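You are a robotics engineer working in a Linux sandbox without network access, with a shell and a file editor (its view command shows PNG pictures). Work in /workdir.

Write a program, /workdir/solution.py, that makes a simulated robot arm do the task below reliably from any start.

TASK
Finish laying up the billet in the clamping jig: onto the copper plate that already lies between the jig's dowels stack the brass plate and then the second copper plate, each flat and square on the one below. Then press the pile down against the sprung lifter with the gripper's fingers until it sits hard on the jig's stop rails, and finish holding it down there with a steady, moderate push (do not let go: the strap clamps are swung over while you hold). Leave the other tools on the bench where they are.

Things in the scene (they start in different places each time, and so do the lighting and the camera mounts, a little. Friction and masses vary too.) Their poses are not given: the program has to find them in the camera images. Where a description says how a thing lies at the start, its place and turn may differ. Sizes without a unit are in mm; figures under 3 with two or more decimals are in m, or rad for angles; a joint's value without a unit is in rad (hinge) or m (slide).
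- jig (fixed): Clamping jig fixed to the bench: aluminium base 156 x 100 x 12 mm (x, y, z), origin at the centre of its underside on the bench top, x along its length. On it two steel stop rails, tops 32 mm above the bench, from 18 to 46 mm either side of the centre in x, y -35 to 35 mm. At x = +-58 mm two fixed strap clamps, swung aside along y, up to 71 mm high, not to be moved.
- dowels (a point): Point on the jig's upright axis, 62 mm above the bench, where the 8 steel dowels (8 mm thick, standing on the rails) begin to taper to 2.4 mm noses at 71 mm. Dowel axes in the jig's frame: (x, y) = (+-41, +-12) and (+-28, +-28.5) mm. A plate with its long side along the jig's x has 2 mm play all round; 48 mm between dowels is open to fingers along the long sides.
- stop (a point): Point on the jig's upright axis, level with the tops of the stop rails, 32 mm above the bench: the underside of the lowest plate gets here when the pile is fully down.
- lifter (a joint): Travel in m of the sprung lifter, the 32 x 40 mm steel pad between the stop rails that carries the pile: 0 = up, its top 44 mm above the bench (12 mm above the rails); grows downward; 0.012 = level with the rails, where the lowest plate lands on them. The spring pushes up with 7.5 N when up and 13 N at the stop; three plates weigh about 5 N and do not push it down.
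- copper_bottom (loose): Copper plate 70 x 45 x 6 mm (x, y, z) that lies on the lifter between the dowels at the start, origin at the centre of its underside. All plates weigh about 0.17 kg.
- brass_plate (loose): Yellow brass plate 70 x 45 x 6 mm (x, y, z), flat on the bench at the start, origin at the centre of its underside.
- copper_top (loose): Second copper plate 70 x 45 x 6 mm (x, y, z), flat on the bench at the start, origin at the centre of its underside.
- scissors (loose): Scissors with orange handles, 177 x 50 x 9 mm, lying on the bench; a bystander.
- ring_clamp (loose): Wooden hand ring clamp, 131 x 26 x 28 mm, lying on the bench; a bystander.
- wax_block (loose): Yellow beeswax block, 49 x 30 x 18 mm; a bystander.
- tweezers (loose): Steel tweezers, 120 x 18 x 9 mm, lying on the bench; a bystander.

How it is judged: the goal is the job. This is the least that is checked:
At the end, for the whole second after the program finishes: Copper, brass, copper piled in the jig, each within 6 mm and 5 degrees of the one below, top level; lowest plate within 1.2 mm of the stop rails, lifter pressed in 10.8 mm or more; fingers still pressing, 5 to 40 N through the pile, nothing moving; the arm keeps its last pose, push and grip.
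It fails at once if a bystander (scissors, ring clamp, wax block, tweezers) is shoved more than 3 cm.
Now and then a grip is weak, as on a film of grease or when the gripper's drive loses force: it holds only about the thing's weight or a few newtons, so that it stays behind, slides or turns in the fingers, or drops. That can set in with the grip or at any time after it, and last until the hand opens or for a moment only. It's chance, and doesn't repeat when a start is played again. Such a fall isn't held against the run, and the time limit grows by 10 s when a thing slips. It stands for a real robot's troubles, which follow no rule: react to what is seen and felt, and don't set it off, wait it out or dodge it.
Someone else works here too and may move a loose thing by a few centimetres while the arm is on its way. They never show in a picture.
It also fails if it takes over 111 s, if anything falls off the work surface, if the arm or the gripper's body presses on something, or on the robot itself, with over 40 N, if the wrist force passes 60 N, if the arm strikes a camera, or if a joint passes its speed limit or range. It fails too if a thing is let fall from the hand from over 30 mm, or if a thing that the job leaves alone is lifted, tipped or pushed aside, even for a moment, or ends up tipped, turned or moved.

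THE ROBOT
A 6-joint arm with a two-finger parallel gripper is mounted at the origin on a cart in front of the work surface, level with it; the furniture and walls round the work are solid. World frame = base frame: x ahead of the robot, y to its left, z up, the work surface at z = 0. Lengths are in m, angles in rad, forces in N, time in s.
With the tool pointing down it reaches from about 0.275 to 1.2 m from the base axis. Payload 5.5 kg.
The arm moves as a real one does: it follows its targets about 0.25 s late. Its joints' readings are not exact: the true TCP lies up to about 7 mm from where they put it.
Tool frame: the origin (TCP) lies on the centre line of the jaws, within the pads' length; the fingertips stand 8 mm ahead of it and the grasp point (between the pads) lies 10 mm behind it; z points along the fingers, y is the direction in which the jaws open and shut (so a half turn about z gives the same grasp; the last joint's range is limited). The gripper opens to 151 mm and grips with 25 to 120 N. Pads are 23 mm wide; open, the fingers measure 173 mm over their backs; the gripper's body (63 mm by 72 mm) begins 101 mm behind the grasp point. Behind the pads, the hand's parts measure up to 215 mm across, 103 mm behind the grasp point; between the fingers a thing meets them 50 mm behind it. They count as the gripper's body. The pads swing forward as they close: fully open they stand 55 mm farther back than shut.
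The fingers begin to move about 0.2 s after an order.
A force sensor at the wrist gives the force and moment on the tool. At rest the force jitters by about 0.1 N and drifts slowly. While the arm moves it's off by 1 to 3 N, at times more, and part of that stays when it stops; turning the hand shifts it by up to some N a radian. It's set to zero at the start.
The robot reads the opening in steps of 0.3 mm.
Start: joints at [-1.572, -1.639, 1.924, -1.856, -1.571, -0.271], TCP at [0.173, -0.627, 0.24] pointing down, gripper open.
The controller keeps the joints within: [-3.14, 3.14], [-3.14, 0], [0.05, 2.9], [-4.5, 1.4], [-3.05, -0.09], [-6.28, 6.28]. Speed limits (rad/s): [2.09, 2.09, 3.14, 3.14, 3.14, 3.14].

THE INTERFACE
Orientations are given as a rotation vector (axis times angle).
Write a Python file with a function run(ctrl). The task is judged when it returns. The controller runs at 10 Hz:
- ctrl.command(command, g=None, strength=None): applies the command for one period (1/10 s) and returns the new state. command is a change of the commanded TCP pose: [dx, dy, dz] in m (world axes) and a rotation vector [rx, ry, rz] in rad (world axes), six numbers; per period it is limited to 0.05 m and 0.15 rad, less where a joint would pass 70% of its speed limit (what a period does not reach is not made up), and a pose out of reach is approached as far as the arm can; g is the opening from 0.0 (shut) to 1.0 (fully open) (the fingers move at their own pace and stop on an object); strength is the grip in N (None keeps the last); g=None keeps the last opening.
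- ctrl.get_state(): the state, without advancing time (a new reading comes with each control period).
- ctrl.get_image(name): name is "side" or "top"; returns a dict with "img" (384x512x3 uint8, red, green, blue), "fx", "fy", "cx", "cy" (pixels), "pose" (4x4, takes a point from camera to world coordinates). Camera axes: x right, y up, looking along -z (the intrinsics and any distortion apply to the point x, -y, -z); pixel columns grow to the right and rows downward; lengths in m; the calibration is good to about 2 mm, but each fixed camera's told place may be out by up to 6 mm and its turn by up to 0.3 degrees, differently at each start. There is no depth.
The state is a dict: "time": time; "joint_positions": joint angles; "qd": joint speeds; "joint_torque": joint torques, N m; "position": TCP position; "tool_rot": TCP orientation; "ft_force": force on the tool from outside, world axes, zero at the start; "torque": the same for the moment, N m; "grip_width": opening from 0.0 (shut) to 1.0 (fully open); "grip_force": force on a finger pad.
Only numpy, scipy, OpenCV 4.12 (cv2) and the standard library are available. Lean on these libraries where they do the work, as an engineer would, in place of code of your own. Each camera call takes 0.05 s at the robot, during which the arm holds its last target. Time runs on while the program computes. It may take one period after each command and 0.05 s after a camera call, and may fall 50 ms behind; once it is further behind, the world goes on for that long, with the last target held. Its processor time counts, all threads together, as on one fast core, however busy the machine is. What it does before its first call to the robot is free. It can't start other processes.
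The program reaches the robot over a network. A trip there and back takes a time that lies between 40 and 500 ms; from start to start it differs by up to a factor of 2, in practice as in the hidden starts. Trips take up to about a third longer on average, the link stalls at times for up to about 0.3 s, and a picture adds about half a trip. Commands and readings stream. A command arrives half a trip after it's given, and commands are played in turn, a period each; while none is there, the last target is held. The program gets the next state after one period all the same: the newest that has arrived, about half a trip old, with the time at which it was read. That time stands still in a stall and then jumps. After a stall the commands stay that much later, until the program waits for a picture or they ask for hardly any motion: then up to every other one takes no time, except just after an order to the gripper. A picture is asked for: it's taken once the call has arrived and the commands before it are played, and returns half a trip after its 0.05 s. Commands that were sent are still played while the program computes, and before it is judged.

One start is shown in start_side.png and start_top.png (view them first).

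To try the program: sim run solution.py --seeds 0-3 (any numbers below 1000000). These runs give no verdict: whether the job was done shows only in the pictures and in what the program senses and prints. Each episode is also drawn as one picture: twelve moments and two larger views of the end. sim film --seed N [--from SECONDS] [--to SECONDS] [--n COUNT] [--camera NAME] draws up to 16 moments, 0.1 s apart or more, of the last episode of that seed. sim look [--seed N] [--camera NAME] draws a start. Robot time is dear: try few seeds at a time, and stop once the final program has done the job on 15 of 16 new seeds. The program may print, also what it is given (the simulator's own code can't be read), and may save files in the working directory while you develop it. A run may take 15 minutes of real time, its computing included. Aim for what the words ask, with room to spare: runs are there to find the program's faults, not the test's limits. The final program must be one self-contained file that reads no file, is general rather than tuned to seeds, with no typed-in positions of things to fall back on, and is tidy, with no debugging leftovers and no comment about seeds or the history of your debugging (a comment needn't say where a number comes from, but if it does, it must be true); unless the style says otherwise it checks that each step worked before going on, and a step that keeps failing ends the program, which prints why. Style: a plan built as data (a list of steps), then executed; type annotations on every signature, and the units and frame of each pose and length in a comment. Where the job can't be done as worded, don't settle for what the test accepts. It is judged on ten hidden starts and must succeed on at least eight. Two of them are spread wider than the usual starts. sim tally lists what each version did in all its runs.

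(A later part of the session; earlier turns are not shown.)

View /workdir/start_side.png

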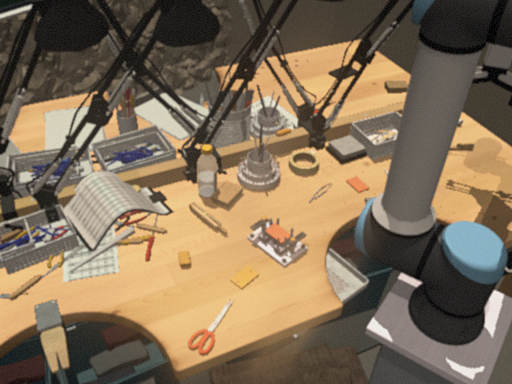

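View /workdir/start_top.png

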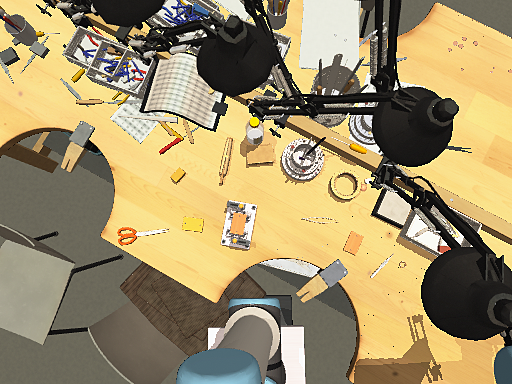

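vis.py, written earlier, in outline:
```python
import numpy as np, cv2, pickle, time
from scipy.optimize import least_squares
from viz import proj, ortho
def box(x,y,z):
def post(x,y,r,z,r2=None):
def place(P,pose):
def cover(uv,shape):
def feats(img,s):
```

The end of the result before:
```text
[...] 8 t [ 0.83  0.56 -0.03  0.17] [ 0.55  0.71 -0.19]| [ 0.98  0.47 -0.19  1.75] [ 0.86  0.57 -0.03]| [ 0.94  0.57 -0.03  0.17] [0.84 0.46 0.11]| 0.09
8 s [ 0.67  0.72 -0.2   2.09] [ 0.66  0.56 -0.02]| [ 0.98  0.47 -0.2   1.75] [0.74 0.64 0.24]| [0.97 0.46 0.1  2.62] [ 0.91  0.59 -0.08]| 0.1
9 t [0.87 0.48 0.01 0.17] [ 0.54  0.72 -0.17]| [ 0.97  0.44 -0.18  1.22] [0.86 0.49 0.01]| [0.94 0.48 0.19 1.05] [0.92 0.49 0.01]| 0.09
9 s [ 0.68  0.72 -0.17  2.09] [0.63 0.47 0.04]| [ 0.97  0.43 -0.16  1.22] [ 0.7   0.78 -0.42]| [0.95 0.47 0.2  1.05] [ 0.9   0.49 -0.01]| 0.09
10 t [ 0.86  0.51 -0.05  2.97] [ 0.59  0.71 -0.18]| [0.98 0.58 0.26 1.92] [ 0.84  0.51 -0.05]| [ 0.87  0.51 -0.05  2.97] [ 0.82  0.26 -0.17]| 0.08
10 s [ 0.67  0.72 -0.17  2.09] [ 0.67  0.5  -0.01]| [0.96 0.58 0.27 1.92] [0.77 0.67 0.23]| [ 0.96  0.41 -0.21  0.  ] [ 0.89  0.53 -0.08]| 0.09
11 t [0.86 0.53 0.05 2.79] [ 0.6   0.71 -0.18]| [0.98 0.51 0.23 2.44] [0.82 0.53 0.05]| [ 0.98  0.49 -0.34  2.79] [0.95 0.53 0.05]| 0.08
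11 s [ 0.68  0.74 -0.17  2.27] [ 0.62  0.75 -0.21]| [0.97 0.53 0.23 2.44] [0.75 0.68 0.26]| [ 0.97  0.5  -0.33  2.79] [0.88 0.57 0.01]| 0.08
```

```bash
cd /workdir; cat > vis2.py <<'E'
from vis import *
def jig_model(g=(10,12,50,52,62,7,71,5)):
    sw,s0,s1,z0,z1,kr,kz,pr=g
    S=[(box((-78,78),(-50,50),(0,12)),1)]
    for s in(-1,1):
        S+=[(box((18*s,46*s),(-35,35),(12,32)),1)]
    S+=[(box((-16,16),(-20,20),(12,44)),1),(box((-35,35),(-22.5,22.5),(44,50)),2)]
    for s in(-1,1):
        S+=[(post(58*s,0,pr,(12,z0)),1),(box((58*s-sw,58*s+sw),(-s0*s,s1*s),(z0,z1)),1),(post(58*s,0,kr,(z1,kz)),3)]
        for t in(-1,1):
            for x,y in((41,12),(28,28.5)): S+=[(post(x*s,y*t,4,(50,69),3),1)]
    return S
def render(c,S,pose,o,shape,K):
    L=np.zeros((K,)+shape,np.float32)
    for P,k in S:
        a=cover(proj(c,place(P,pose))-o,shape); L*=1-a; L[k-1]+=a
    return L
def roi(c,P,m):
    uv=proj(c,P); lo=np.floor(uv.min(0)-m).astype(int); hi=np.ceil(uv.max(0)+m).astype(int)
    return lo,(hi[1]-lo[1],hi[0]-lo[0])
def resid(c,f,S,pose,o,shape,K,blur,ret=False):
    L=render(c,S,pose,o,shape,K)
    A=np.stack([cv2.GaussianBlur(l,(0,0),blur).ravel() for l in L]+[np.ones(L[0].size)],1)
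    y=f[o[1]:o[1]+shape[0],o[0]:o[0]+shape[1]].ravel()
    m=A@np.linalg.lstsq(A,y,rcond=None)[0]
    return (m.reshape(shape),y.reshape(shape)) if ret else m-y
def fit(c,f,S,pose,blur,m=4):
    K=max(k for _,k in S); pose=np.array(pose,float)
    for it in range(2):
        o,shape=roi(c,place(np.vstack([P for P,_ in S]),pose),m)
        def F(x): return resid(c,f,S,pose+[x[0]*1e-3,x[1]*1e-3,0,x[2]*.02],o,shape,K,blur)
        def J(x):
            r=F(x); return np.stack([(F(x+.3*e)-r)/.3 for e in np.eye(3)],1)
        r=least_squares(F,np.zeros(3),J,loss='soft_l1',f_scale=.1,x_scale=3,max_nfev=8,ftol=1e-3)
        pose=pose+[r.x[0]*1e-3,r.x[1]*1e-3,0,r.x[2]*.02]
    mm,y=resid(c,f,S,pose,o,shape,K,blur,True)
    return pose,np.corrcoef(mm.ravel(),y.ravel())[0,1],mm,y
PL=[(box((-35,35),(-22.5,22.5),(0,6)),1)]
if __name__=='__main__':
  np.set_printoptions(precision=1,suppress=True,linewidth=200); T=[]; out=[]
  for i in range(12):
    d=pickle.load(open(f'data/s_{i}.pkl','rb')); ct,cs=d['top'][0],d['side'][0]
    Ft,Fs=feats(ct['img'],.7),feats(cs['img'],0)
    j=scan(ct,Ft['jig'],(.156,.1),.012,hole=(.07,.045))[0]; j0=[j[1],j[2],0,j[3]]
    b=scan(cs,Fs['brass'],(.07,.045),.005)[0]
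    cu=[x for x in scan(cs,Fs['copper'],(.07,.045),.005) if x[1]>.3 and np.hypot(*(x-b)[1:3])>.05 and np.hypot(*(x-j)[1:3])>.08][0]
    t=time.time();s=''
    for k,S,p in(('jig',jig_model(),j0),('brass',PL,[b[1],b[2],0,b[3]]),('copper',PL,[cu[1],cu[2],0,cu[3]])):
        A=fit(ct,Ft[k],S,p,.8); B=fit(cs,Fs[k],S,p,.8)
        s+=f'{k} {A[1]:.2f} {B[1]:.2f} {(B[0]-A[0])[[0,1,3]]*[1e3,1e3,57.3]} | '
        if k=='jig':
            out.append((ct,Ft[k],A[0],cs,Fs[k],B[0]))
            T.append(np.hstack([cv2.resize(np.clip(255+x*200,0,255).astype(np.uint8),(280,280),interpolation=0) for x in(*A[2:],*B[2:])]))
    print(i,s,round(time.time()-t,2))
  cv2.imwrite('t.png',np.vstack([T[i] for i in(0,1,4,10,11)])); pickle.dump(out,open('jf.pkl','wb'))
E
OMP_NUM_THREADS=1 python3 vis2.py
```

View /workdir/t.png

```text
0 jig 0.97 0.83 [-10.9  11.4  -0.3] | brass 0.99 0.96 [-10.4  13.1   1. ] | copper 0.98 0.98 [-12.7  10.5   0.6] |  0.28
1 jig 0.98 0.95 [  2.2 -10.7   0.1] | brass 0.98 0.96 [  2.8 -10.4  -0.5] | copper 0.99 0.94 [  1.7 -10.6   0.2] |  0.23
2 jig 0.99 0.95 [1.5 9.3 0.3] | brass 0.99 0.98 [ 1.9 11.3 -0.4] | copper 0.99 0.98 [1.2 8.5 0.5] |  0.21
3 jig 0.99 0.96 [ 3.3 -2.1 -0.1] | brass 0.99 0.96 [ 2.9 -4.2  0.3] | copper 0.98 0.99 [ 3.2  0.1 -0.7] |  0.2
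4 jig 0.97 0.89 [3.8 3.3 0.4] | brass 0.97 0.96 [2.5 1.5 0.3] | copper 0.97 0.97 [4.3 3.4 1.1] |  0.2
5 jig 0.96 0.84 [2.2 0.3 0.5] | brass 0.98 0.97 [2.6 0.4 0.4] | copper 0.95 0.95 [ 0.6  2.5 -0.6] |  0.2
6 jig 0.96 0.96 [ 2.6  1.9 -0.2] | brass 0.98 0.97 [ 0.6  3.2 -1.5] | copper 0.97 0.98 [ 3.3  4.2 -0.9] |  0.24
7 jig 0.98 0.90 [ 0.1  2.9 -0.1] | brass 0.98 0.98 [-0.3  2.4 -0.5] | copper 0.99 0.99 [-1.   3.9  0.4] |  0.21
8 jig 0.97 0.94 [  0.5 -10.6   0.4] | brass 0.98 0.97 [  0.9 -12.9   0.4] | copper 0.86 0.97 [-1.2 -9.6 -1.8] |  0.2
9 jig 0.97 0.92 [-9.2 13.1  0.8] | brass 0.98 0.97 [-7.8 14.7  1. ] | copper 0.96 0.97 [-10.6  12.    1.1] |  0.23
10 jig 0.97 0.94 [-1.9  8.2  0.2] | brass 0.98 0.96 [-2.7  7.1  0.1] | copper 0.73 0.95 [-3.3  6.8  4.8] |  0.23
11 jig 0.98 0.96 [19.4  0.8  0.1] | brass 0.98 0.97 [18.3  1.6  0.3] | copper 0.99 0.98 [20.4 -0.   0.3] |  0.24
```

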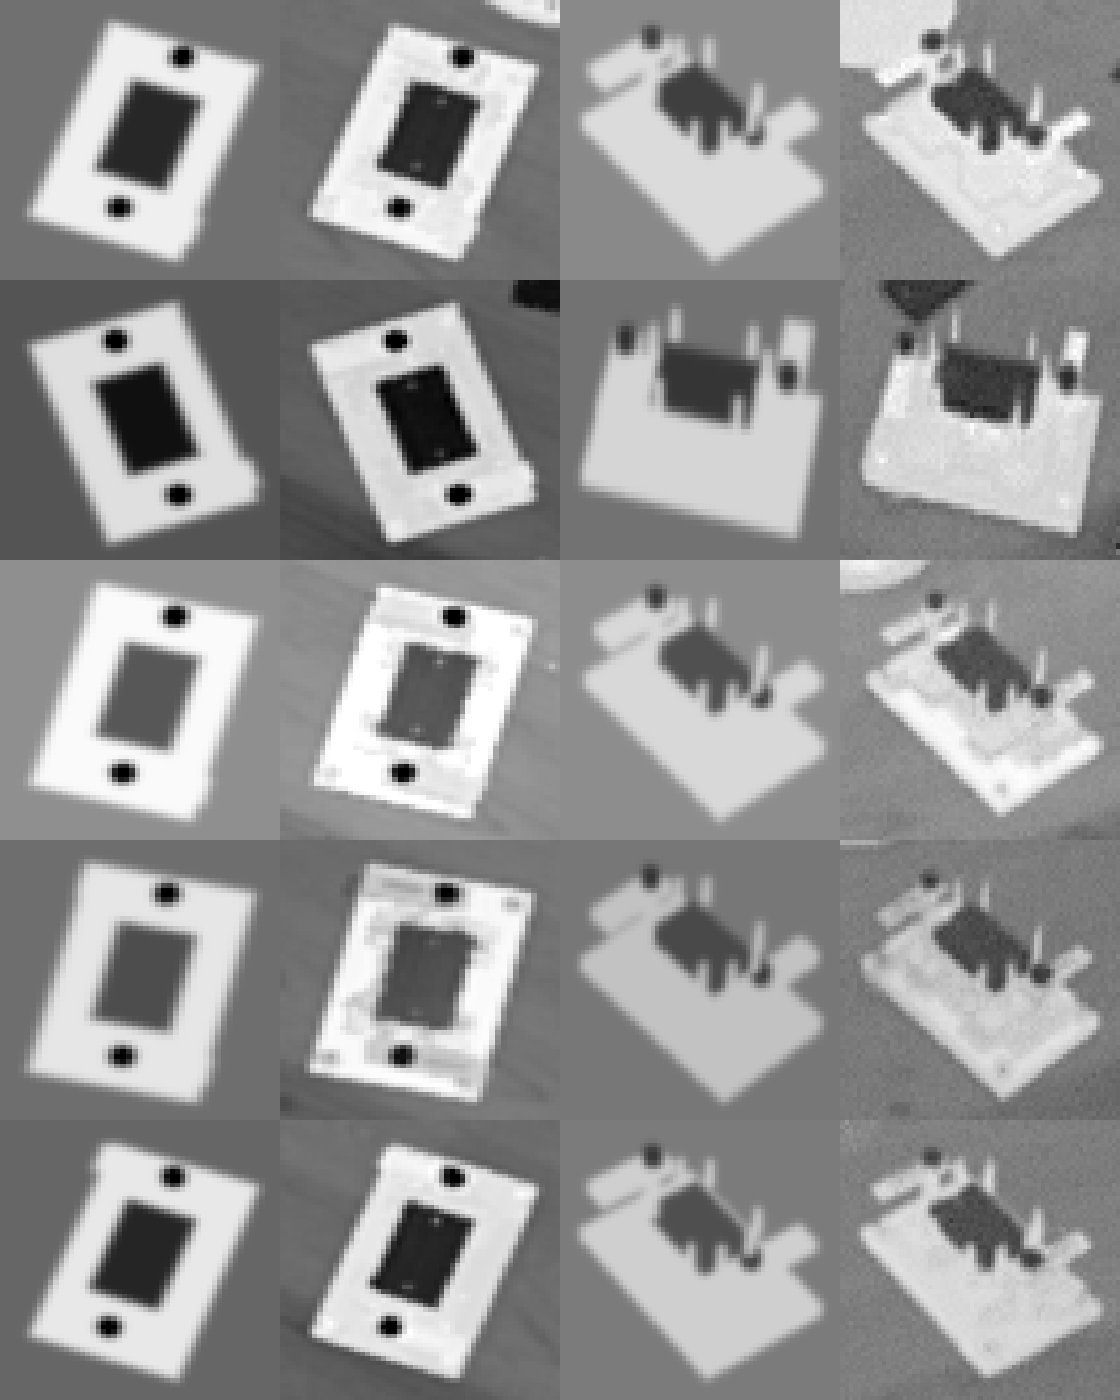

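```bash
cd /workdir; cat > solution.py <<'E'
"""Stack the brass and the second copper plate in the jig, then hold the pile down on its rails.

Lengths are in m, angles in rad and forces in N unless a comment says otherwise. Two frames, both
with the world's axes, are in use:
  view frame  where the side camera's calibration puts things, with true heights above the bench;
  arm frame   where the joint readings put the TCP.
The shift between the two is measured at the jig, by sighting the fingertips and by touching the
sprung pile. A pose is (x, y, z, yaw), with the yaw about the upright axis.
"""
from dataclasses import dataclass, field
from functools import partial
from typing import Any, Callable

import cv2
import numpy as np
from scipy.optimize import least_squares
from scipy.spatial.transform import Rotation

cv2.setNumThreads(1)

Array = np.ndarray
Solids = list[tuple[Array, int]]  # convex parts, far to near: (corners in m, own frame; material)

MM = 1e-3
UP = np.array([0.0, 0.0, 1.0])

# The work: sizes in m, heights in m above the bench.
PLATE_LENGTH, PLATE_WIDTH, PLATE_THICKNESS = 70 * MM, 45 * MM, 6 * MM
JIG_LENGTH, JIG_WIDTH, JIG_BASE_TOP = 156 * MM, 100 * MM, 12 * MM
LIFTER_TOP, LIFTER_TRAVEL = 44 * MM, 12 * MM
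DOWEL_SHOULDER, DOWEL_NOSE = 62 * MM, 71 * MM
LAYER = {"brass": 1, "copper": 2}  # number of plates under each one in the finished pile
SEARCH_X, SEARCH_Y, MAP_STEP = (0.2, 0.85), (-0.6, 0.6), 3 * MM  # bench map, m, view frame

# The hand: lengths in m, tool frame.
FULL_OPENING, PAD_WIDTH, FINGER_THICKNESS = 151 * MM, 23 * MM, 11 * MM
TIP_AHEAD, FINGER_LINK = 8 * MM, 80 * MM
STRADDLE = 59 * MM  # opening with which the fingers go round a plate
TIP_GAP = 0.7 * MM  # fingertips above the underside of a held plate
GRIP_FORCE, HOLD_FORCE = 70.0, 20.0  # N

# Motion.
PERIOD = 0.1  # s
CARRY_HEIGHT = 88 * MM  # fingertips above the bench: clear of the jig, well below the lamps
SWING_RADIUS, SWING_HEIGHT = 0.37, 0.13  # m, arm frame: TCP arc that stays inside the lamps
STIFFNESS = 45e3  # N/m, of the arm against a hard stop
HARD_LEAD = 0.7 * MM  # how far the target may run ahead of the arm near something hard
SOFT_LEAD = 5 * MM  # the same, over the sprung lifter
MAX_TRIES = 4


class StepFailed(Exception):
    """A step's check did not pass; the message says why."""


def require(condition: bool, why: str) -> None:
    if not condition:
        raise StepFailed(why)


def heading(yaw: float) -> Array:
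    """Level unit vector, world axes."""
    return np.array([np.cos(yaw), np.sin(yaw), 0.0])


def nearest_turn(yaw: float, reference: float) -> float:
    """The yaw, give or take half turns, that is closest to the reference."""
    return reference + (yaw - reference + np.pi / 2) % np.pi - np.pi / 2


def tip_ahead(opening: float) -> float:
    """Distance of the fingertips ahead of the TCP (m, tool frame) at an opening in m."""
    return TIP_AHEAD - FINGER_LINK + np.sqrt(FINGER_LINK**2 - (opening / 2 + 0.5 * MM) ** 2)


# ---------------------------------------------------------------- shapes

def box(x: tuple[float, float], y: tuple[float, float], z: tuple[float, float]) -> Array:
    """Corners in m of a box given by its extents in mm, in the thing's own frame."""
    return np.array([[a, b, c] for a in x for b in y for c in z]) * MM


def post(x: float, y: float, radius: float, z: tuple[float, float]) -> Array:
    """Corners in m of an upright round post given in mm, in the thing's own frame."""
    rim = [radius * heading(a) for a in np.arange(8) * np.pi / 4]
    return np.array([p + [x, y, h] for p in rim for h in z]) * MM


def jig_solids() -> Solids:
    """The jig as it starts. Materials: 0 grey metal, 1 copper plate, 2 brass clamp nuts."""
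    parts = [(box((-78, 78), (-50, 50), (0, 12)), 0), (box((-16, 16), (-20, 20), (12, 44)), 0)]
    parts += [(box((18 * s, 46 * s), (-35, 35), (12, 32)), 0) for s in (-1, 1)]
    parts += [(box((-35, 35), (-22.5, 22.5), (44, 50)), 1)]
    for s in (-1, 1):
        parts += [(post(x * s, y * t, 3.5, (50, 69)), 0)
                  for t in (-1, 1) for x, y in ((41, 12), (28, 28.5))]
        parts += [(post(58 * s, 0, 4, (12, 55)), 0),
                  (box((50 * s, 66 * s), (-10 * s, 48 * s), (55, 62)), 0),
                  (post(58 * s, 0, 7, (62, 71)), 2)]
    return parts


JIG_SOLIDS = jig_solids()
PLATE_SOLIDS = [(box((-35, 35), (-22.5, 22.5), (0, 6)), 0)]


def placed(solids: Solids, pose: Array, pitch: float = 0.0) -> Solids:
    """The solids moved to a pose (view frame), pitched about their own y axis."""
    turn = Rotation.from_euler("yz", [pitch, pose[3]]).as_matrix()
    return [(corners @ turn.T + pose[:3], material) for corners, material in solids]


# ---------------------------------------------------------------- vision

class Picture:
    """A camera image with colour ratios, which change little with the light and in shadows."""

    def __init__(self, shot: dict[str, Any]) -> None:
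        self.shot = shot
        self.eye = np.asarray(shot["pose"])[:3, 3]  # m, view frame
        self.rgb = shot["img"].astype(np.float32)
        red, green, blue = cv2.split(cv2.log(cv2.GaussianBlur(self.rgb, (3, 3), 0.5) + 8))
        self.tint = {"copper": red - green, "brass": green - blue, "grey": blue - red}

    def project(self, points: Array) -> Array:
        """Pixels (column, row) of points in m, view frame."""
        shot = self.shot
        x, y, z = np.moveaxis((points - self.eye) @ np.asarray(shot["pose"])[:3, :3], -1, 0)
        return np.stack([shot["cx"] - shot["fx"] * x / z, shot["cy"] + shot["fy"] * y / z], -1)

    def sample(self, image: Array, points: Array) -> Array:
        """The image's values at a 2-D grid of points in m, view frame."""
        pixels = self.project(points).astype(np.float32)
        return cv2.remap(image, pixels, None, cv2.INTER_LINEAR, borderMode=cv2.BORDER_REPLICATE)

    def along_sight(self, point: Array, height: float) -> Array:
        """Where the line of sight through a point is at a height (m, view frame)."""
        return self.eye + (point - self.eye) * (height - self.eye[2]) / (point[2] - self.eye[2])

    def facing(self, point: Array) -> float:
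        """Hand yaw at a point (m, view frame) that turns one finger's back to this camera."""
        x, y = (self.eye - point)[:2]
        return np.arctan2(y, x) - np.pi / 2


def bench_grid(height: float) -> Array:
    """Level grid of points (m, view frame) over the searched part of the bench."""
    x, y = np.meshgrid(np.arange(*SEARCH_X, MAP_STEP), np.arange(*SEARCH_Y, MAP_STEP), indexing="ij")
    return np.stack([x, y, np.full_like(x, height)], -1)


def rectangle(length: float, width: float, yaw: float, reach: float) -> Array:
    """Bench-map template of a rectangle, out to a reach from its centre (all in m)."""
    cells = round(reach / MAP_STEP)
    x, y = np.mgrid[-cells:cells + 1, -cells:cells + 1] * MAP_STEP
    inside = np.minimum(length / 2 - abs(x * np.cos(yaw) + y * np.sin(yaw)),
                        width / 2 - abs(y * np.cos(yaw) - x * np.sin(yaw)))
    return np.clip(inside / (1.5 * MAP_STEP) + 0.5, 0, 1).astype(np.float32)


def plate_template(yaw: float) -> Array:
    return rectangle(PLATE_LENGTH, PLATE_WIDTH, yaw, 0.051)


def jig_template(yaw: float) -> Array:
    return rectangle(JIG_LENGTH, JIG_WIDTH, yaw, 0.102) - rectangle(PLATE_LENGTH, PLATE_WIDTH, yaw, 0.102)


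def scan(picture: Picture, tint: str, template: Callable[[float], Array], height: float,
         count: int) -> list[Array]:
    """Rough poses (view frame) of the best matches of a template at a height in m, best first."""
    grid = bench_grid(height)
    bench = picture.sample(picture.tint[tint], grid)
    bench += np.random.default_rng(0).normal(0, 0.02, bench.shape)  # featureless areas must not match
    yaws = np.radians(np.arange(0, 180, 10))
    scores = np.array([cv2.matchTemplate(bench, template(yaw), cv2.TM_CCOEFF_NORMED) for yaw in yaws])
    best = scores.max(0)
    border = (len(bench) - len(best)) // 2
    poses = []
    for _ in range(count):
        column, row = cv2.minMaxLoc(best)[3]
        poses.append(np.array([*grid[row + border, column + border, :2], 0.0,
                               yaws[scores[:, row, column].argmax()]]))
        cv2.circle(best, (column, row), round(PLATE_WIDTH / MAP_STEP), -1, cv2.FILLED)
    return poses


def coverage(corners: Array, shape: tuple[int, int]) -> Array:
    """Share of each pixel inside the convex hull of the corners (pixels)."""
    hull = corners[cv2.convexHull(corners.astype(np.float32), returnPoints=False)[:, 0]]
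    edge = np.roll(hull, -1, 0) - hull
    normal = edge[:, ::-1] * [-1, 1] / (np.linalg.norm(edge, axis=1, keepdims=True) + 1e-9)
    depth = (normal[:, 0, None, None] * np.arange(shape[1])
             + normal[:, 1, None, None] * np.arange(shape[0])[:, None]
             - (normal * hull).sum(1)[:, None, None])
    return np.clip(depth.min(0) + 0.5, 0, 1)


def render(picture: Picture, solids: Solids, origin: Array, shape: tuple[int, int]) -> list[Array]:
    """One blurred mask per material, in the image window whose corner is at origin (pixels)."""
    layers = np.zeros((max(material for _, material in solids) + 1, *shape), np.float32)
    for corners, material in solids:
        covered = coverage(picture.project(corners) - origin, shape)
        layers *= 1 - covered
        layers[material] += covered
    return [cv2.GaussianBlur(layer, (0, 0), 0.9) for layer in layers]


@dataclass
class Fit:
    values: Array  # the model's parameters
    match: float  # correlation of the model with the image
    contrast: float  # tint of the first material above the background


def fit_model(picture: Picture, tint: str, model: Callable[[Array], Solids], start: Array,
              scale: Array, usable: Array | None = None) -> Fit:
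    """Adjust a model until its rendering explains the tint; scale is about 1 mm per parameter."""
    values = np.array(start, float)
    for _ in range(2):
        pixels = picture.project(np.vstack([corners for corners, _ in model(values)]))
        low = np.maximum(pixels.min(0) - 4, 0).astype(int)
        high = np.maximum(pixels.max(0) + 6, 0).astype(int)
        window = np.s_[low[1]:high[1], low[0]:high[0]]
        image = picture.tint[tint][window]
        keep = np.ones(image.shape, bool) if usable is None else usable[window]
        if keep.sum() < 100:
            return Fit(values, 0.0, 0.0)
        seen = image[keep]

        def explain(change: Array) -> tuple[Array, Array]:
            masks = render(picture, model(values + change * scale), low, image.shape)
            basis = np.column_stack([mask[keep] for mask in masks] + [np.ones(len(seen))])
            tints = np.linalg.lstsq(basis, seen, rcond=None)[0]
            return basis @ tints - seen, tints

        def slopes(change: Array) -> Array:
            here = explain(change)[0]
            return np.column_stack([(explain(change + step)[0] - here) / 0.3
                                    for step in 0.3 * np.eye(len(change))])

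        change = least_squares(lambda c: explain(c)[0], np.zeros(len(values)), slopes, loss="soft_l1",
                               f_scale=0.1, x_scale=3.0, max_nfev=8, ftol=1e-3).x
        error, tints = explain(change)
        values = values + change * scale
    return Fit(values, float(np.sqrt(max(0.0, 1 - error.var() / (seen.var() + 1e-9)))), float(tints[0]))


def fit_on_bench(picture: Picture, tint: str, solids: Solids, pose: Array,
                 usable: Array | None = None) -> Fit:
    """Refine the pose (view frame) of a thing that stands on the bench."""
    fit = fit_model(picture, tint, lambda v: placed(solids, np.insert(v, 2, 0.0)), pose[[0, 1, 3]],
                    np.array([MM, MM, 0.02]), usable)
    return Fit(np.insert(fit.values, 2, 0.0), fit.match, fit.contrast)


def coloured(picture: Picture) -> Array:
    """Pixels that show wood or a plate, not the black and grey of the hand or of a steel tool."""
    mask = (picture.tint["grey"] < -0.3) & (picture.rgb[..., 0] > 50)
    return cv2.erode(mask.astype(np.uint8), np.ones((3, 3), np.uint8)) > 0


def tints_at(picture: Picture, pose: Array) -> Array:
    """Copper and brass tint of the middle of a plate at a pose (view frame)."""
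    x, y = np.mgrid[-20:21:4, -12:13:4] * MM
    points = (pose[:3] + PLATE_THICKNESS * UP + x[..., None] * heading(pose[3])
              + y[..., None] * heading(pose[3] + np.pi / 2))
    return np.array([np.median(picture.sample(picture.tint[t], points)) for t in ("copper", "brass")])


def find_jig(top: Picture, side: Picture) -> Array:
    """Pose of the jig (view frame): found from above, then placed by the side camera."""
    fits = [fit_on_bench(top, "grey", JIG_SOLIDS, pose) for pose in scan(top, "grey", jig_template, JIG_BASE_TOP, 1)]
    above = max(fits, key=lambda fit: fit.match)
    require(above.match > 0.8, "the jig is not in the top picture")
    pose = above.values
    centre = side.project(pose[:3] + 0.03 * UP).round()
    half, slack = 32, 12  # pixels
    grey, plate, _ = render(side, placed(JIG_SOLIDS, pose), centre - half, (2 * half + 1,) * 2)
    area = cv2.getRectSubPix(side.tint["grey"], (2 * (half + slack) + 1,) * 2, tuple(centre))
    score = cv2.matchTemplate(area, grey - 0.4 * plate, cv2.TM_CCOEFF_NORMED)
    per_metre = (side.project(pose[:3] + MM * np.eye(3)[:2]) - side.project(pose[:3])).T / MM
    moved = np.linalg.solve(per_metre, np.array(cv2.minMaxLoc(score)[3]) - slack)
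    beside = fit_on_bench(side, "grey", JIG_SOLIDS, pose + [*moved, 0, 0])
    require(beside.match > 0.65 and abs(beside.values[3] - pose[3]) < 0.05,
            "the cameras disagree about the jig")
    return np.array([*beside.values[:3], nearest_turn((2 * pose[3] + beside.values[3]) / 3, 0.0)])


def is_plate(picture: Picture, metal: str, fit: Fit, least_match: float) -> bool:
    """Whether a fit is good and has the metal's colour: only brass is much yellower than the wood."""
    if fit.match < least_match or fit.contrast < 0.08:
        return False
    wood = np.median(picture.sample(picture.tint["brass"], bench_grid(0.0)[::4, ::4]))
    return (tints_at(picture, fit.values)[1] - wood > 0.2) == (metal == "brass")


def find_plate(side: Picture, metal: str, jig: Array) -> Array | None:
    """Pose (view frame) of the plate of this metal that lies on the bench, if one is in sight."""
    pile = side.along_sight(jig[:3] + (LIFTER_TOP + PLATE_THICKNESS) * UP, 0.0)
    usable = coloured(side)
    fits = [fit_on_bench(side, metal, PLATE_SOLIDS, pose, usable)
            for pose in scan(side, metal, plate_template, PLATE_THICKNESS, 5)
            if np.linalg.norm(pose[:3] - pile) > 0.04]
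    fits = [fit for fit in fits if is_plate(side, metal, fit, 0.85)]
    return max(fits, key=lambda fit: fit.match).values if fits else None


def edge_near(profile: Array, index: int, reach: int) -> float:
    """Index, to a fraction, of the steepest rise of a profile close to an index."""
    slope = np.gradient(profile)[index - reach:index + reach + 1]
    weight = np.maximum(slope - slope.max() / 2, 0) + 1e-9
    return index - reach + float(weight @ np.arange(len(weight)) / weight.sum())


def find_fingertip(side: Picture, tip: Array, yaw: float, opening: float) -> Array:
    """Point (m, view frame) on the line of sight to the near finger's lower edge, less that edge's
    offset from the middle between the fingertips, which is expected at tip."""
    across, towards = heading(yaw), heading(yaw + np.pi / 2)
    back = tip + towards * (opening / 2 + FINGER_THICKNESS)
    up, along = np.mgrid[-55:61, -50:51]  # mm, in the plane of the finger's back
    red = side.sample(side.rgb[..., 0].copy(), back + MM * (up[..., None] * UP + along[..., None] * across))
    below, tall, beside, wide = 12, 22, 6, round(PAD_WIDTH / MM)  # mm
    template = np.pad(np.zeros((tall, wide), np.float32), ((below, 0), (beside, beside)), constant_values=1)
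    score = cv2.matchTemplate(np.minimum(red, 90), cv2.GaussianBlur(template, (0, 0), 2), cv2.TM_CCOEFF_NORMED)
    _, match, _, (column, row) = cv2.minMaxLoc(score)
    require(match > 0.6, "the fingertips are not in the side picture")
    row, column = row + below, column + beside
    sideways = red[row + 4:row + 16].mean(0)
    middle = (edge_near(-sideways, column, beside) + edge_near(sideways, column + wide - 1, beside)) / 2
    bottom = edge_near(-red[:, column + 5:column + wide - 5].mean(1), row, 10)
    return tip + MM * ((middle + along.min()) * across + (bottom + up.min()) * UP)


def clear_spot(side: Picture, near: Array, keep_off: Array, distance: float) -> Array:
    """Point at carrying height (m, view frame) close to near, a distance in m or more from
    keep_off, with bare bench under it and, for the side camera, behind it."""
    ground, aloft = bench_grid(0.0), bench_grid(CARRY_HEIGHT)
    tints = [cv2.GaussianBlur(side.tint[t], (0, 0), 1.5) for t in ("copper", "brass")]
    round_near = np.linalg.norm(ground[..., :2] - keep_off[:2], axis=-1) < 0.25
    cost = np.linalg.norm(aloft[..., :2] - near[:2], axis=-1)
    for points, wanted in ((ground, 0.04), (aloft, 0.06)):
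        bare = np.ones(cost.shape, bool)
        for tint in tints:
            wood = np.median(side.sample(tint, ground)[round_near])
            bare &= abs(side.sample(tint, points) - wood) < 0.12
        room = cv2.distanceTransform(bare.astype(np.uint8), cv2.DIST_L2, 5) * MAP_STEP
        cost += 8 * np.maximum(wanted - room, 0)
    cost[np.linalg.norm(aloft[..., :2] - keep_off[:2], axis=-1) < distance] = np.inf
    cost[np.linalg.norm(aloft[..., :2], axis=-1) < SWING_RADIUS] = np.inf
    return aloft[np.unravel_index(cost.argmin(), cost.shape)]


# ---------------------------------------------------------------- the arm

class Arm:
    """The arm with the tool pointing down. Positions are the TCP's, in m, arm frame."""

    def __init__(self, ctrl: Any) -> None:
        self.ctrl = ctrl
        self.state = ctrl.get_state()
        self.target = self.position.copy()
        self.yaw = self.read_yaw()
        self.opening = FULL_OPENING  # m, as ordered
        self.zero = np.zeros(3)  # N, world axes: the force reading with nothing touched
        self.carrying = False

    @property
    def position(self) -> Array:
        return np.asarray(self.state["position"])

    @property
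    def force(self) -> Array:
        """Force on the tool since the last tare, N, world axes."""
        return np.asarray(self.state["ft_force"]) - self.zero

    @property
    def width(self) -> float:
        """Measured opening, m."""
        return self.state["grip_width"] * FULL_OPENING

    def read_yaw(self) -> float:
        x, y, _ = Rotation.from_rotvec(self.state["tool_rot"]).apply([1.0, 0.0, 0.0])
        return np.arctan2(y, x)

    def look(self, camera: str = "side") -> Picture:
        return Picture(self.ctrl.get_image(camera))

    def step(self, shift: Array | None = None, turn: float = 0.0) -> None:
        """One control period: shift the target (m, world axes) and turn it about the upright."""
        shift = np.zeros(3) if shift is None else shift
        self.target = self.target + shift
        self.yaw += turn
        self.state = self.ctrl.command([*shift, 0.0, 0.0, turn], self.opening / FULL_OPENING, GRIP_FORCE)
        if self.carrying and abs(self.width - PLATE_WIDTH) > 3 * MM:
            self.carrying = False
            raise StepFailed("the plate slipped out of the fingers")

    def move(self, goal: Array, yaw: float | None = None, speed: float = 0.25) -> None:
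        """Send the target along a line at a mean speed in m/s, easing in and out."""
        shift, turn = goal - self.target, 0.0 if yaw is None else yaw - self.yaw
        seconds = max(np.linalg.norm(shift) / speed, abs(turn) / 0.9)
        time = np.linspace(0, 1, int(seconds / PERIOD) + 4)
        for share in np.diff(time**2 * (3 - 2 * time)):
            self.step(shift * share, turn * share)

    def settle(self, tolerance: float = 0.4 * MM) -> None:
        """Wait for the arm to reach its target, making up for any motion the controller cut."""
        for _ in range(3):
            for _ in range(20):
                lag = nearest_turn(self.read_yaw(), self.yaw) - self.yaw
                if np.linalg.norm(self.position - self.target) < tolerance and abs(lag) < 0.01:
                    return
                self.step()
            require(np.linalg.norm(self.force) < 15, "the arm is held up by something")
            goal, yaw = self.target, self.yaw
            self.target, self.yaw = self.position.copy(), yaw + lag
            self.move(goal, yaw)
        raise StepFailed("the arm does not reach its target")

    def set_opening(self, opening: float) -> None:
        """Order an opening in m and wait until the fingers are there or have stopped on something."""
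        self.opening = opening
        for _ in range(25):
            before = self.state
            self.step()
            stopped = self.state["time"] > before["time"] and self.state["grip_width"] == before["grip_width"]
            if abs(self.width - opening) < MM or (stopped and opening < self.width and self.state["grip_force"] > 5):
                return

    def tare(self) -> None:
        readings = []
        for _ in range(3):
            self.step()
            readings.append(self.state["ft_force"])
        self.zero = np.mean(readings, axis=0)

    def creep(self, floor: float, lead: float, limit: float, comply: bool = False) -> bool:
        """Go down to a TCP height (m, arm frame); stop and return True if the upward force passes
        a limit in N. The target stays within lead (m) of the last reading, which bounds the force
        of a hard contact however late that reading is. With comply, give way to side forces."""
        for _ in range(150):
            force = self.force
            if force[2] > limit:
                return True
            if self.position[2] < floor + lead / 2:
                return False
            shift = UP * np.clip(max(floor, self.position[2] - lead) - self.target[2], -lead / 3, 0)
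            if comply and np.linalg.norm(force[:2]) > 2.5:
                shift = np.array([*np.clip(force[:2] * 0.02 * MM, -0.2 * MM, 0.2 * MM), 0.0])
            self.step(shift)
        raise StepFailed("the hand is stuck on its way down")


# ---------------------------------------------------------------- the job

@dataclass
class Job:
    """What is known of the scene. Poses and points are in m, view frame."""
    arm: Arm
    scene: Picture | None = None  # side picture with the arm out of the way
    jig: Array | None = None
    plates: dict[str, Array] = field(default_factory=dict)  # where each last lay on the bench
    tints: dict[str, Array] = field(default_factory=dict)
    shift: Array = field(default_factory=lambda: np.zeros(3))  # m, arm frame less view frame
    sighting: tuple[Array, Array] | None = None  # fingertips: (m, arm frame; m, view frame)
    overhang: float = 0.0  # m, centre of the held plate along the tool's x
    picked_at: Array | None = None  # TCP pose of the last grasp, arm frame

    def tcp(self, point: Array, height: float, opening: float) -> Array:
        """TCP (m, arm frame) for fingertips over a point (view frame) at a height and opening in m."""
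        return np.array([*point[:2], height + tip_ahead(opening)]) + self.shift

    def tip(self, opening: float) -> Array:
        """Middle between the fingertips now (m, view frame), at an opening in m."""
        return self.arm.position - self.shift - tip_ahead(opening) * UP

    def rise(self) -> None:
        """Straight up to carrying height."""
        height = self.tcp(np.zeros(2), CARRY_HEIGHT, PLATE_WIDTH)[2]
        if self.arm.target[2] < height - MM:
            self.arm.move(np.array([*self.arm.target[:2], height]), speed=0.12)


def pile_top(plates: int) -> float:
    """Height in m above the bench of the top of so many plates on the raised lifter."""
    return LIFTER_TOP + plates * PLATE_THICKNESS


def survey(job: Job) -> None:
    top, job.scene = job.arm.look("top"), job.arm.look()
    job.jig = find_jig(top, job.scene)
    for metal in LAYER:
        pose = find_plate(job.scene, metal, job.jig)
        require(pose is not None, f"the {metal} plate is not in sight")
        job.plates[metal], job.tints[metal] = pose, tints_at(job.scene, pose)


def swing_in(job: Job) -> None:
    """Draw in and swing round to the front, low and close to the base."""
    arm = job.arm
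    arm.opening = 0.0
    start = np.arctan2(arm.target[1], arm.target[0])
    arm.move(SWING_RADIUS * heading(start) + SWING_HEIGHT * UP, speed=0.3)
    arm.move(SWING_RADIUS * heading(start / 2) + SWING_HEIGHT * UP, start / 2)
    arm.move(SWING_RADIUS * heading(0.0) + SWING_HEIGHT * UP, 0.0)


def update_shift(job: Job) -> None:
    """Work out the level part of the frame shift from the sighting and the shift in height."""
    told, seen = job.sighting
    job.shift[:2] = (told - job.scene.along_sight(seen, told[2] - job.shift[2]))[:2]


def sight_fingers(job: Job) -> None:
    """Show the shut fingers to the side camera next to the jig."""
    arm = job.arm
    spot = clear_spot(job.scene, job.jig, job.jig, 0.0)
    arm.move(job.tcp(spot, CARRY_HEIGHT, 0.0), job.scene.facing(spot))
    arm.settle()
    seen = np.array([find_fingertip(arm.look(), job.tip(0.0), arm.yaw, 0.0) for _ in range(2)])
    require(np.ptp(seen, axis=0).max() < 1.5 * MM, "two sightings of the fingertips disagree")
    job.sighting = (arm.position - tip_ahead(0.0) * UP, seen.mean(0))
    update_shift(job)


def touch_pile(job: Job, expected: float, doubt: float) -> float:
    """Touch the pile with the shut fingers; return its height, expected within doubt (all in m
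    above the bench). The lifter gives way, so this can be quick."""
    arm = job.arm
    job.rise()
    arm.opening = 0.0
    arm.move(job.tcp(job.jig, CARRY_HEIGHT, 0.0), nearest_turn(job.jig[3], arm.yaw))
    arm.settle(3 * MM)
    arm.move(job.tcp(job.jig, expected + doubt, 0.0), speed=0.06)
    arm.settle()
    arm.tare()
    require(arm.creep(job.tcp(job.jig, expected - doubt, 0.0)[2], SOFT_LEAD, 2.0), "no pile under the fingers")
    arm.move(arm.position + 2 * MM * UP)
    for _ in range(3):
        arm.step()
    arm.settle(0.2 * MM)
    require(arm.creep(arm.target[2] - 4 * MM, 1.2 * MM, 1.5), "the pile did not spring back")
    return job.tip(0.0)[2]


def feel_height(job: Job) -> None:
    """Take the shift in height from the top of the plate that is already in the jig."""
    job.shift[2] += touch_pile(job, pile_top(1), 12 * MM) - pile_top(1)
    update_shift(job)
    job.rise()


def put_back(job: Job) -> None:
    """Set a badly held plate down where it was picked up."""
    arm = job.arm
    job.rise()
    arm.move(np.array([*job.picked_at[:2], arm.target[2]]), job.picked_at[3])
    arm.move(job.picked_at[:3] + 25 * MM * UP, speed=0.1)
    arm.settle()
    arm.tare()
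    arm.carrying = False
    arm.creep(job.picked_at[2] + 2 * MM, 4 * MM, 12.0)
    arm.set_opening(STRADDLE)


def hover_over_plate(job: Job, metal: str) -> Array:
    """Go over a plate, following it if it has moved; return its pose (view frame)."""
    arm = job.arm
    for _ in range(4):
        pose = job.plates[metal]
        arm.move(job.tcp(pose, CARRY_HEIGHT, STRADDLE), nearest_turn(pose[3], job.scene.facing(pose[:3])))
        arm.settle(5 * MM)
        side = arm.look()
        fit = fit_on_bench(side, metal, PLATE_SOLIDS, pose, coloured(side))
        found = fit.values if is_plate(side, metal, fit, 0.85) else find_plate(side, metal, job.jig)
        if found is None:
            arm.move(SWING_RADIUS * heading(-0.7) + SWING_HEIGHT * UP, -0.7)
            arm.settle(10 * MM)
            found = find_plate(arm.look(), metal, job.jig)
            require(found is not None, f"the {metal} plate is not on the bench")
        job.plates[metal] = found
        if np.linalg.norm(found[:2] - pose[:2]) < 10 * MM:
            return found
    raise StepFailed(f"the {metal} plate keeps moving")


def pick(job: Job, metal: str) -> None:
    """Grip a plate across its width, with the fingertips just clear of the bench."""
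    arm = job.arm
    if arm.carrying:
        put_back(job)
    arm.opening = STRADDLE
    job.rise()
    pose = hover_over_plate(job, metal)
    arm.move(job.tcp(pose, CARRY_HEIGHT, STRADDLE), nearest_turn(pose[3], arm.yaw))
    arm.move(job.tcp(pose, PLATE_THICKNESS + 6 * MM, STRADDLE), speed=0.1)
    arm.settle(2 * MM)
    side = arm.look()
    again = fit_on_bench(side, metal, PLATE_SOLIDS, pose, coloured(side))
    require(again.match > 0.7 and again.contrast > 0.05 and np.linalg.norm((again.values - pose)[:2]) < 4 * MM,
            f"the {metal} plate is no longer between the fingers")
    arm.move(job.tcp(pose, 3 * MM, STRADDLE))
    arm.settle()
    arm.tare()
    require(arm.creep(job.tcp(pose, -4 * MM, STRADDLE)[2], HARD_LEAD, 2.5), "the fingers did not find the bench")
    arm.move(arm.position + (tip_ahead(PLATE_WIDTH) - tip_ahead(STRADDLE) + TIP_GAP) * UP)
    arm.settle()
    arm.set_opening(0.0)
    require(abs(arm.width - PLATE_WIDTH) < 2 * MM, f"the fingers shut to {arm.width / MM:.1f} mm, not on the plate")
    arm.carrying = True
    job.picked_at = np.array([*arm.target, arm.yaw])
    job.rise()


def inspect(job: Job, metal: str) -> None:
    """Show the held plate to the side camera and measure how it sits in the fingers."""
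    arm = job.arm
    spot = clear_spot(job.scene, (job.plates[metal] + job.jig) / 2, job.jig, 0.11)
    arm.move(job.tcp(spot, CARRY_HEIGHT, PLATE_WIDTH), job.scene.facing(spot), speed=0.2)
    arm.settle()
    side = arm.look()
    tip = find_fingertip(side, job.tip(PLATE_WIDTH), arm.yaw, PLATE_WIDTH)

    def held(v: Array) -> Solids:
        """The plate with an overhang (m, tool x), a sag (m, down) and a pitch."""
        centre = tip + v[0] * heading(arm.yaw) - (TIP_GAP + v[1]) * UP
        return placed(PLATE_SOLIDS, np.array([*centre, arm.yaw]), v[2])

    fit = fit_model(side, metal, held, np.zeros(3), np.array([MM, MM, 0.02]), coloured(side))
    overhang, sag, pitch = fit.values
    print(f"  held: overhang {overhang / MM:.1f} mm, sag {sag / MM:.1f} mm, pitch {np.degrees(pitch):.1f} deg, match {fit.match:.2f}")
    require(fit.match > 0.6 and fit.contrast > 0.05, "the plate cannot be made out in the fingers")
    require(abs(overhang) < 8 * MM and abs(sag) < 4 * MM and abs(pitch) < 0.08, "the plate sits askew in the fingers")
    job.overhang = overhang


def lay(job: Job, metal: str) -> None:
    """Lower the held plate between the dowels until the pile carries it, and let go."""
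    arm = job.arm
    yaw = nearest_turn(job.jig[3], arm.yaw)
    over = job.jig[:3] - job.overhang * heading(yaw)
    seat = pile_top(LAYER[metal])

    def tcp(underside: float) -> Array:
        """TCP (m, arm frame) with the plate's underside at a height in m."""
        return job.tcp(over, underside + TIP_GAP, PLATE_WIDTH)

    arm.move(tcp(CARRY_HEIGHT), yaw, speed=0.2)
    arm.move(tcp(DOWEL_NOSE + 2.5 * MM), speed=0.06)
    arm.settle()
    arm.tare()
    for floor, lead in ((DOWEL_NOSE - 2.5 * MM, 1.2 * HARD_LEAD), (DOWEL_SHOULDER - 2 * MM, 2.5 * MM)):
        require(not arm.creep(tcp(floor)[2], lead, 10.0, comply=True), "the plate caught on a dowel")
    landed = arm.creep(tcp(seat - 3 * MM)[2], 2.5 * MM, 3.0, comply=True)
    underside = job.tip(PLATE_WIDTH)[2] - TIP_GAP
    print(f"  landed {landed} {(underside - seat) / MM:.1f} mm, slid {(arm.target - tcp(0))[:2] / MM}")
    require(underside < seat + 3.5 * MM, "the plate stopped above the pile")
    arm.move(np.array([*arm.target[:2], tcp(max(underside, seat))[2]]))
    arm.carrying = False
    arm.set_opening(STRADDLE)
    job.rise()


def check_pile(job: Job, metal: str) -> None:
    """See that the plate just laid is the one on top."""
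    job.arm.settle(5 * MM)
    seen = tints_at(job.arm.look(), job.jig + [0, 0, pile_top(LAYER[metal]), 0])
    print("  tints", seen, job.tints)
    on_top = min(job.tints, key=lambda name: np.linalg.norm(job.tints[name] - seen))
    require(on_top == metal, f"the top of the pile looks like {on_top}")


def press(job: Job) -> None:
    """Push the pile down to the rails and keep a steady force on it."""
    arm = job.arm
    top = touch_pile(job, pile_top(3), 4 * MM)
    require(abs(top - pile_top(3)) < 2 * MM, f"the pile's top is {top / MM:.1f} mm high, not that of three flat plates")
    stop = job.tcp(job.jig, top - LIFTER_TRAVEL, 0.0)[2]
    require(not arm.creep(stop + MM, 3 * MM, 16.0), "the pile jammed on its way down")
    require(arm.creep(stop - 2 * MM, 0.5 * MM, 13.0), "the pile did not meet the rails")
    steady = 0
    for _ in range(60):
        excess = arm.force - HOLD_FORCE * UP
        steady = steady + 1 if abs(excess[2]) < 2.5 else 0
        if steady >= 10:
            break
        arm.step(np.where(abs(excess) > 1.5, 0.1 * excess / STIFFNESS, 0.0))
    travel = top - job.tip(0.0)[2]
    require(steady >= 10, "the push does not steady")
    require(travel > LIFTER_TRAVEL - 0.8 * MM, f"the pile went down only {travel / MM:.1f} mm")
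    print(f"  pile {top / MM:.1f} mm high, pressed down {travel / MM:.1f} mm, held with {arm.force[2]:.1f} N")


# ---------------------------------------------------------------- the plan

@dataclass(frozen=True)
class Step:
    name: str
    action: Callable[[Job], None]
    fall_back: str | None = None  # step to go back to when this one fails; None repeats this one


def stacking_steps(metal: str) -> list[Step]:
    first = f"pick {metal}"
    return [Step(first, partial(pick, metal=metal)),
            Step(f"inspect {metal}", partial(inspect, metal=metal), first),
            Step(f"lay {metal}", partial(lay, metal=metal), first),
            Step(f"check {metal}", partial(check_pile, metal=metal), first)]


PLAN = [Step("survey", survey),
        Step("swing in", swing_in),
        Step("sight fingers", sight_fingers),
        Step("feel height", feel_height),
        *stacking_steps("brass"),
        *stacking_steps("copper"),
        Step("press", press)]


def execute(plan: list[Step], job: Job) -> None:
    names = [step.name for step in plan]
    failures = dict.fromkeys(names, 0)
    index = 0
    while index < len(plan):
        step = plan[index]
        print(f"{job.arm.state['time']:5.1f} s  {step.name}")
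        try:
            step.action(job)
            index += 1
        except StepFailed as why:
            failures[step.name] += 1
            print(f"  failed: {why}")
            if failures[step.name] >= MAX_TRIES:
                print(f"Giving up: '{step.name}' failed {MAX_TRIES} times; {why}.")
                return
            index = names.index(step.fall_back or step.name)
    print("Done: the pile is held down on the rails.")


def run(ctrl: Any) -> None:
    execute(PLAN, Job(Arm(ctrl)))
E
cat > wrap.py <<'E'

# ---- dev logging
import pickle as _pk, os as _os, sys as _sys
class _Log:
    def __init__(s,c): s.c=c; s.log=[]; s.im=[]; s.job=None
    def get_state(s): return s.c.get_state()
    def command(s,*a):
        r=s.c.command(*a); s.log.append(dict(r,cmd=s.job.arm.target.copy(),fn=_sys._getframe(2).f_code.co_name)); return r
    def get_image(s,n):
        r=s.c.get_image(n); j=s.job; f=_sys._getframe(2)
        s.im.append(dict(shot=r,n=n,s=j.arm.state,fn=f.f_code.co_name,metal=f.f_locals.get('metal'),shift=j.shift.copy(),yaw=j.arm.yaw,jig=j.jig,plates=dict(j.plates))); return r
def run(ctrl):
    L=_Log(ctrl); L.job=Job(Arm(L))
    try: execute(PLAN,L.job)
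    finally:
        print('shift',L.job.shift*1e3,'jig',L.job.jig)
        _os.makedirs('logs',exist_ok=True); n='logs/%03d.pkl'%len(_os.listdir('logs')); print(n)
        _pk.dump((L.log,L.im),open(n,'wb'))
E
cat > off.py <<'E'
import pickle,time,numpy as np
from solution import *
np.set_printoptions(precision=3,suppress=True,linewidth=200)
for i in range(12):
    d=pickle.load(open(f'data/s_{i}.pkl','rb')); t=time.process_time()
    T,S=Picture(d['top'][0]),Picture(d['side'][0]); j=find_jig(T,S); t1=time.process_time()-t
    P=[find_plate(S,m,j) for m in LAYER]; t2=time.process_time()-t
    print(i,j,*P,(clear_spot(S,j,j,0)-j[:3])[:2],[tints_at(S,p) for p in P],round(t1,2),round(t2,2))
log,im=pickle.load(open('ex1.pkl','rb'))
m=[m for m in im if m['tag']=='c+30'][0]; tip=m['s']['position']-[0,0,.012]
print(find_fingertip(Picture(m['side']),tip,.53,0)-tip)
E
python3 off.py
```

```text
0 [ 0.543 -0.072  0.    -0.345] [ 0.478 -0.227  0.     1.442] [0.594 0.136 0.    0.244] [ 0.002 -0.117] [array([0.241, 0.68 ], dtype=float32), array([0.545, 0.399], dtype=float32)] 0.29 0.47
1 [ 0.48  -0.076  0.     0.312] [0.394 0.212 0.    0.665] [ 0.58  -0.174  0.     1.292] [ 0.032 -0.116] [array([0.314, 0.685], dtype=float32), array([0.532, 0.45 ], dtype=float32)] 0.25 0.41
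2 [ 0.502  0.063  0.    -0.289] [ 0.482 -0.113  0.     0.455] [0.57  0.184 0.    1.321] [0.118 0.051] [array([0.249, 0.695], dtype=float32), array([0.547, 0.399], dtype=float32)] 0.25 0.43
3 [0.557 0.005 0.    0.058] [ 0.573 -0.196  0.     1.295] [0.449 0.248 0.    1.591] [-0.111 -0.071] [array([0.302, 0.685], dtype=float32), array([0.55 , 0.389], dtype=float32)] 0.28 0.46
4 [ 0.519 -0.065  0.    -0.298] [0.469 0.216 0.    1.792] [ 0.414 -0.215  0.     2.051] [-0.001 -0.106] [array([0.193, 0.716], dtype=float32), array([0.432, 0.443], dtype=float32)] 0.26 0.43
5 [ 0.552 -0.059  0.    -0.154] [ 0.564 -0.199  0.     2.915] [0.573 0.172 0.    3.05 ] [-0.127 -0.049] [array([0.073, 0.775], dtype=float32), array([0.415, 0.485], dtype=float32)] 0.31 0.5
6 [ 0.572  0.033  0.    -0.089] [ 0.429 -0.246  0.     2.683] [0.42  0.232 0.    2.624] [-0.081 -0.09 ] [array([0.243, 0.683], dtype=float32), array([0.443, 0.427], dtype=float32)] 0.22 0.38
7 [ 0.612  0.122  0.    -0.186] [0.45  0.11  0.    2.053] [ 0.481 -0.146  0.     1.097] [-0.082 -0.083] [array([0.093, 0.689], dtype=float32), array([0.429, 0.417], dtype=float32)] 0.29 0.44
8 [ 0.561 -0.037  0.     0.197] [ 0.473 -0.204  0.     1.769] [0.458 0.098 0.    2.633] [0.095 0.094] [array([0.223, 0.701], dtype=float32), array([0.478, 0.429], dtype=float32)] 0.28 0.49
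9 [0.473 0.025 0.    0.196] [ 0.43  -0.163  0.     1.292] [0.469 0.203 0.    0.976] [ 0.033 -0.103] [array([0.194, 0.682], dtype=float32), array([0.417, 0.433], dtype=float32)] 0.25 0.42
10 [ 0.507 -0.035  0.    -0.25 ] [0.577 0.269 0.    1.986] [ 0.414 -0.212  0.     0.035] [ 0.002 -0.109] [array([0.233, 0.662], dtype=float32), array([0.488, 0.427], dtype=float32)] 0.23 0.43
11 [ 0.548  0.05   0.    -0.327] [0.533 0.232 0.    2.423] [ 0.506 -0.336  0.     2.737] [-0.009 -0.113] [array([0.29 , 0.642], dtype=float32), array([0.532, 0.386], dtype=float32)] 0.3 0.49
[-0.003 -0.002 -0.014]
```

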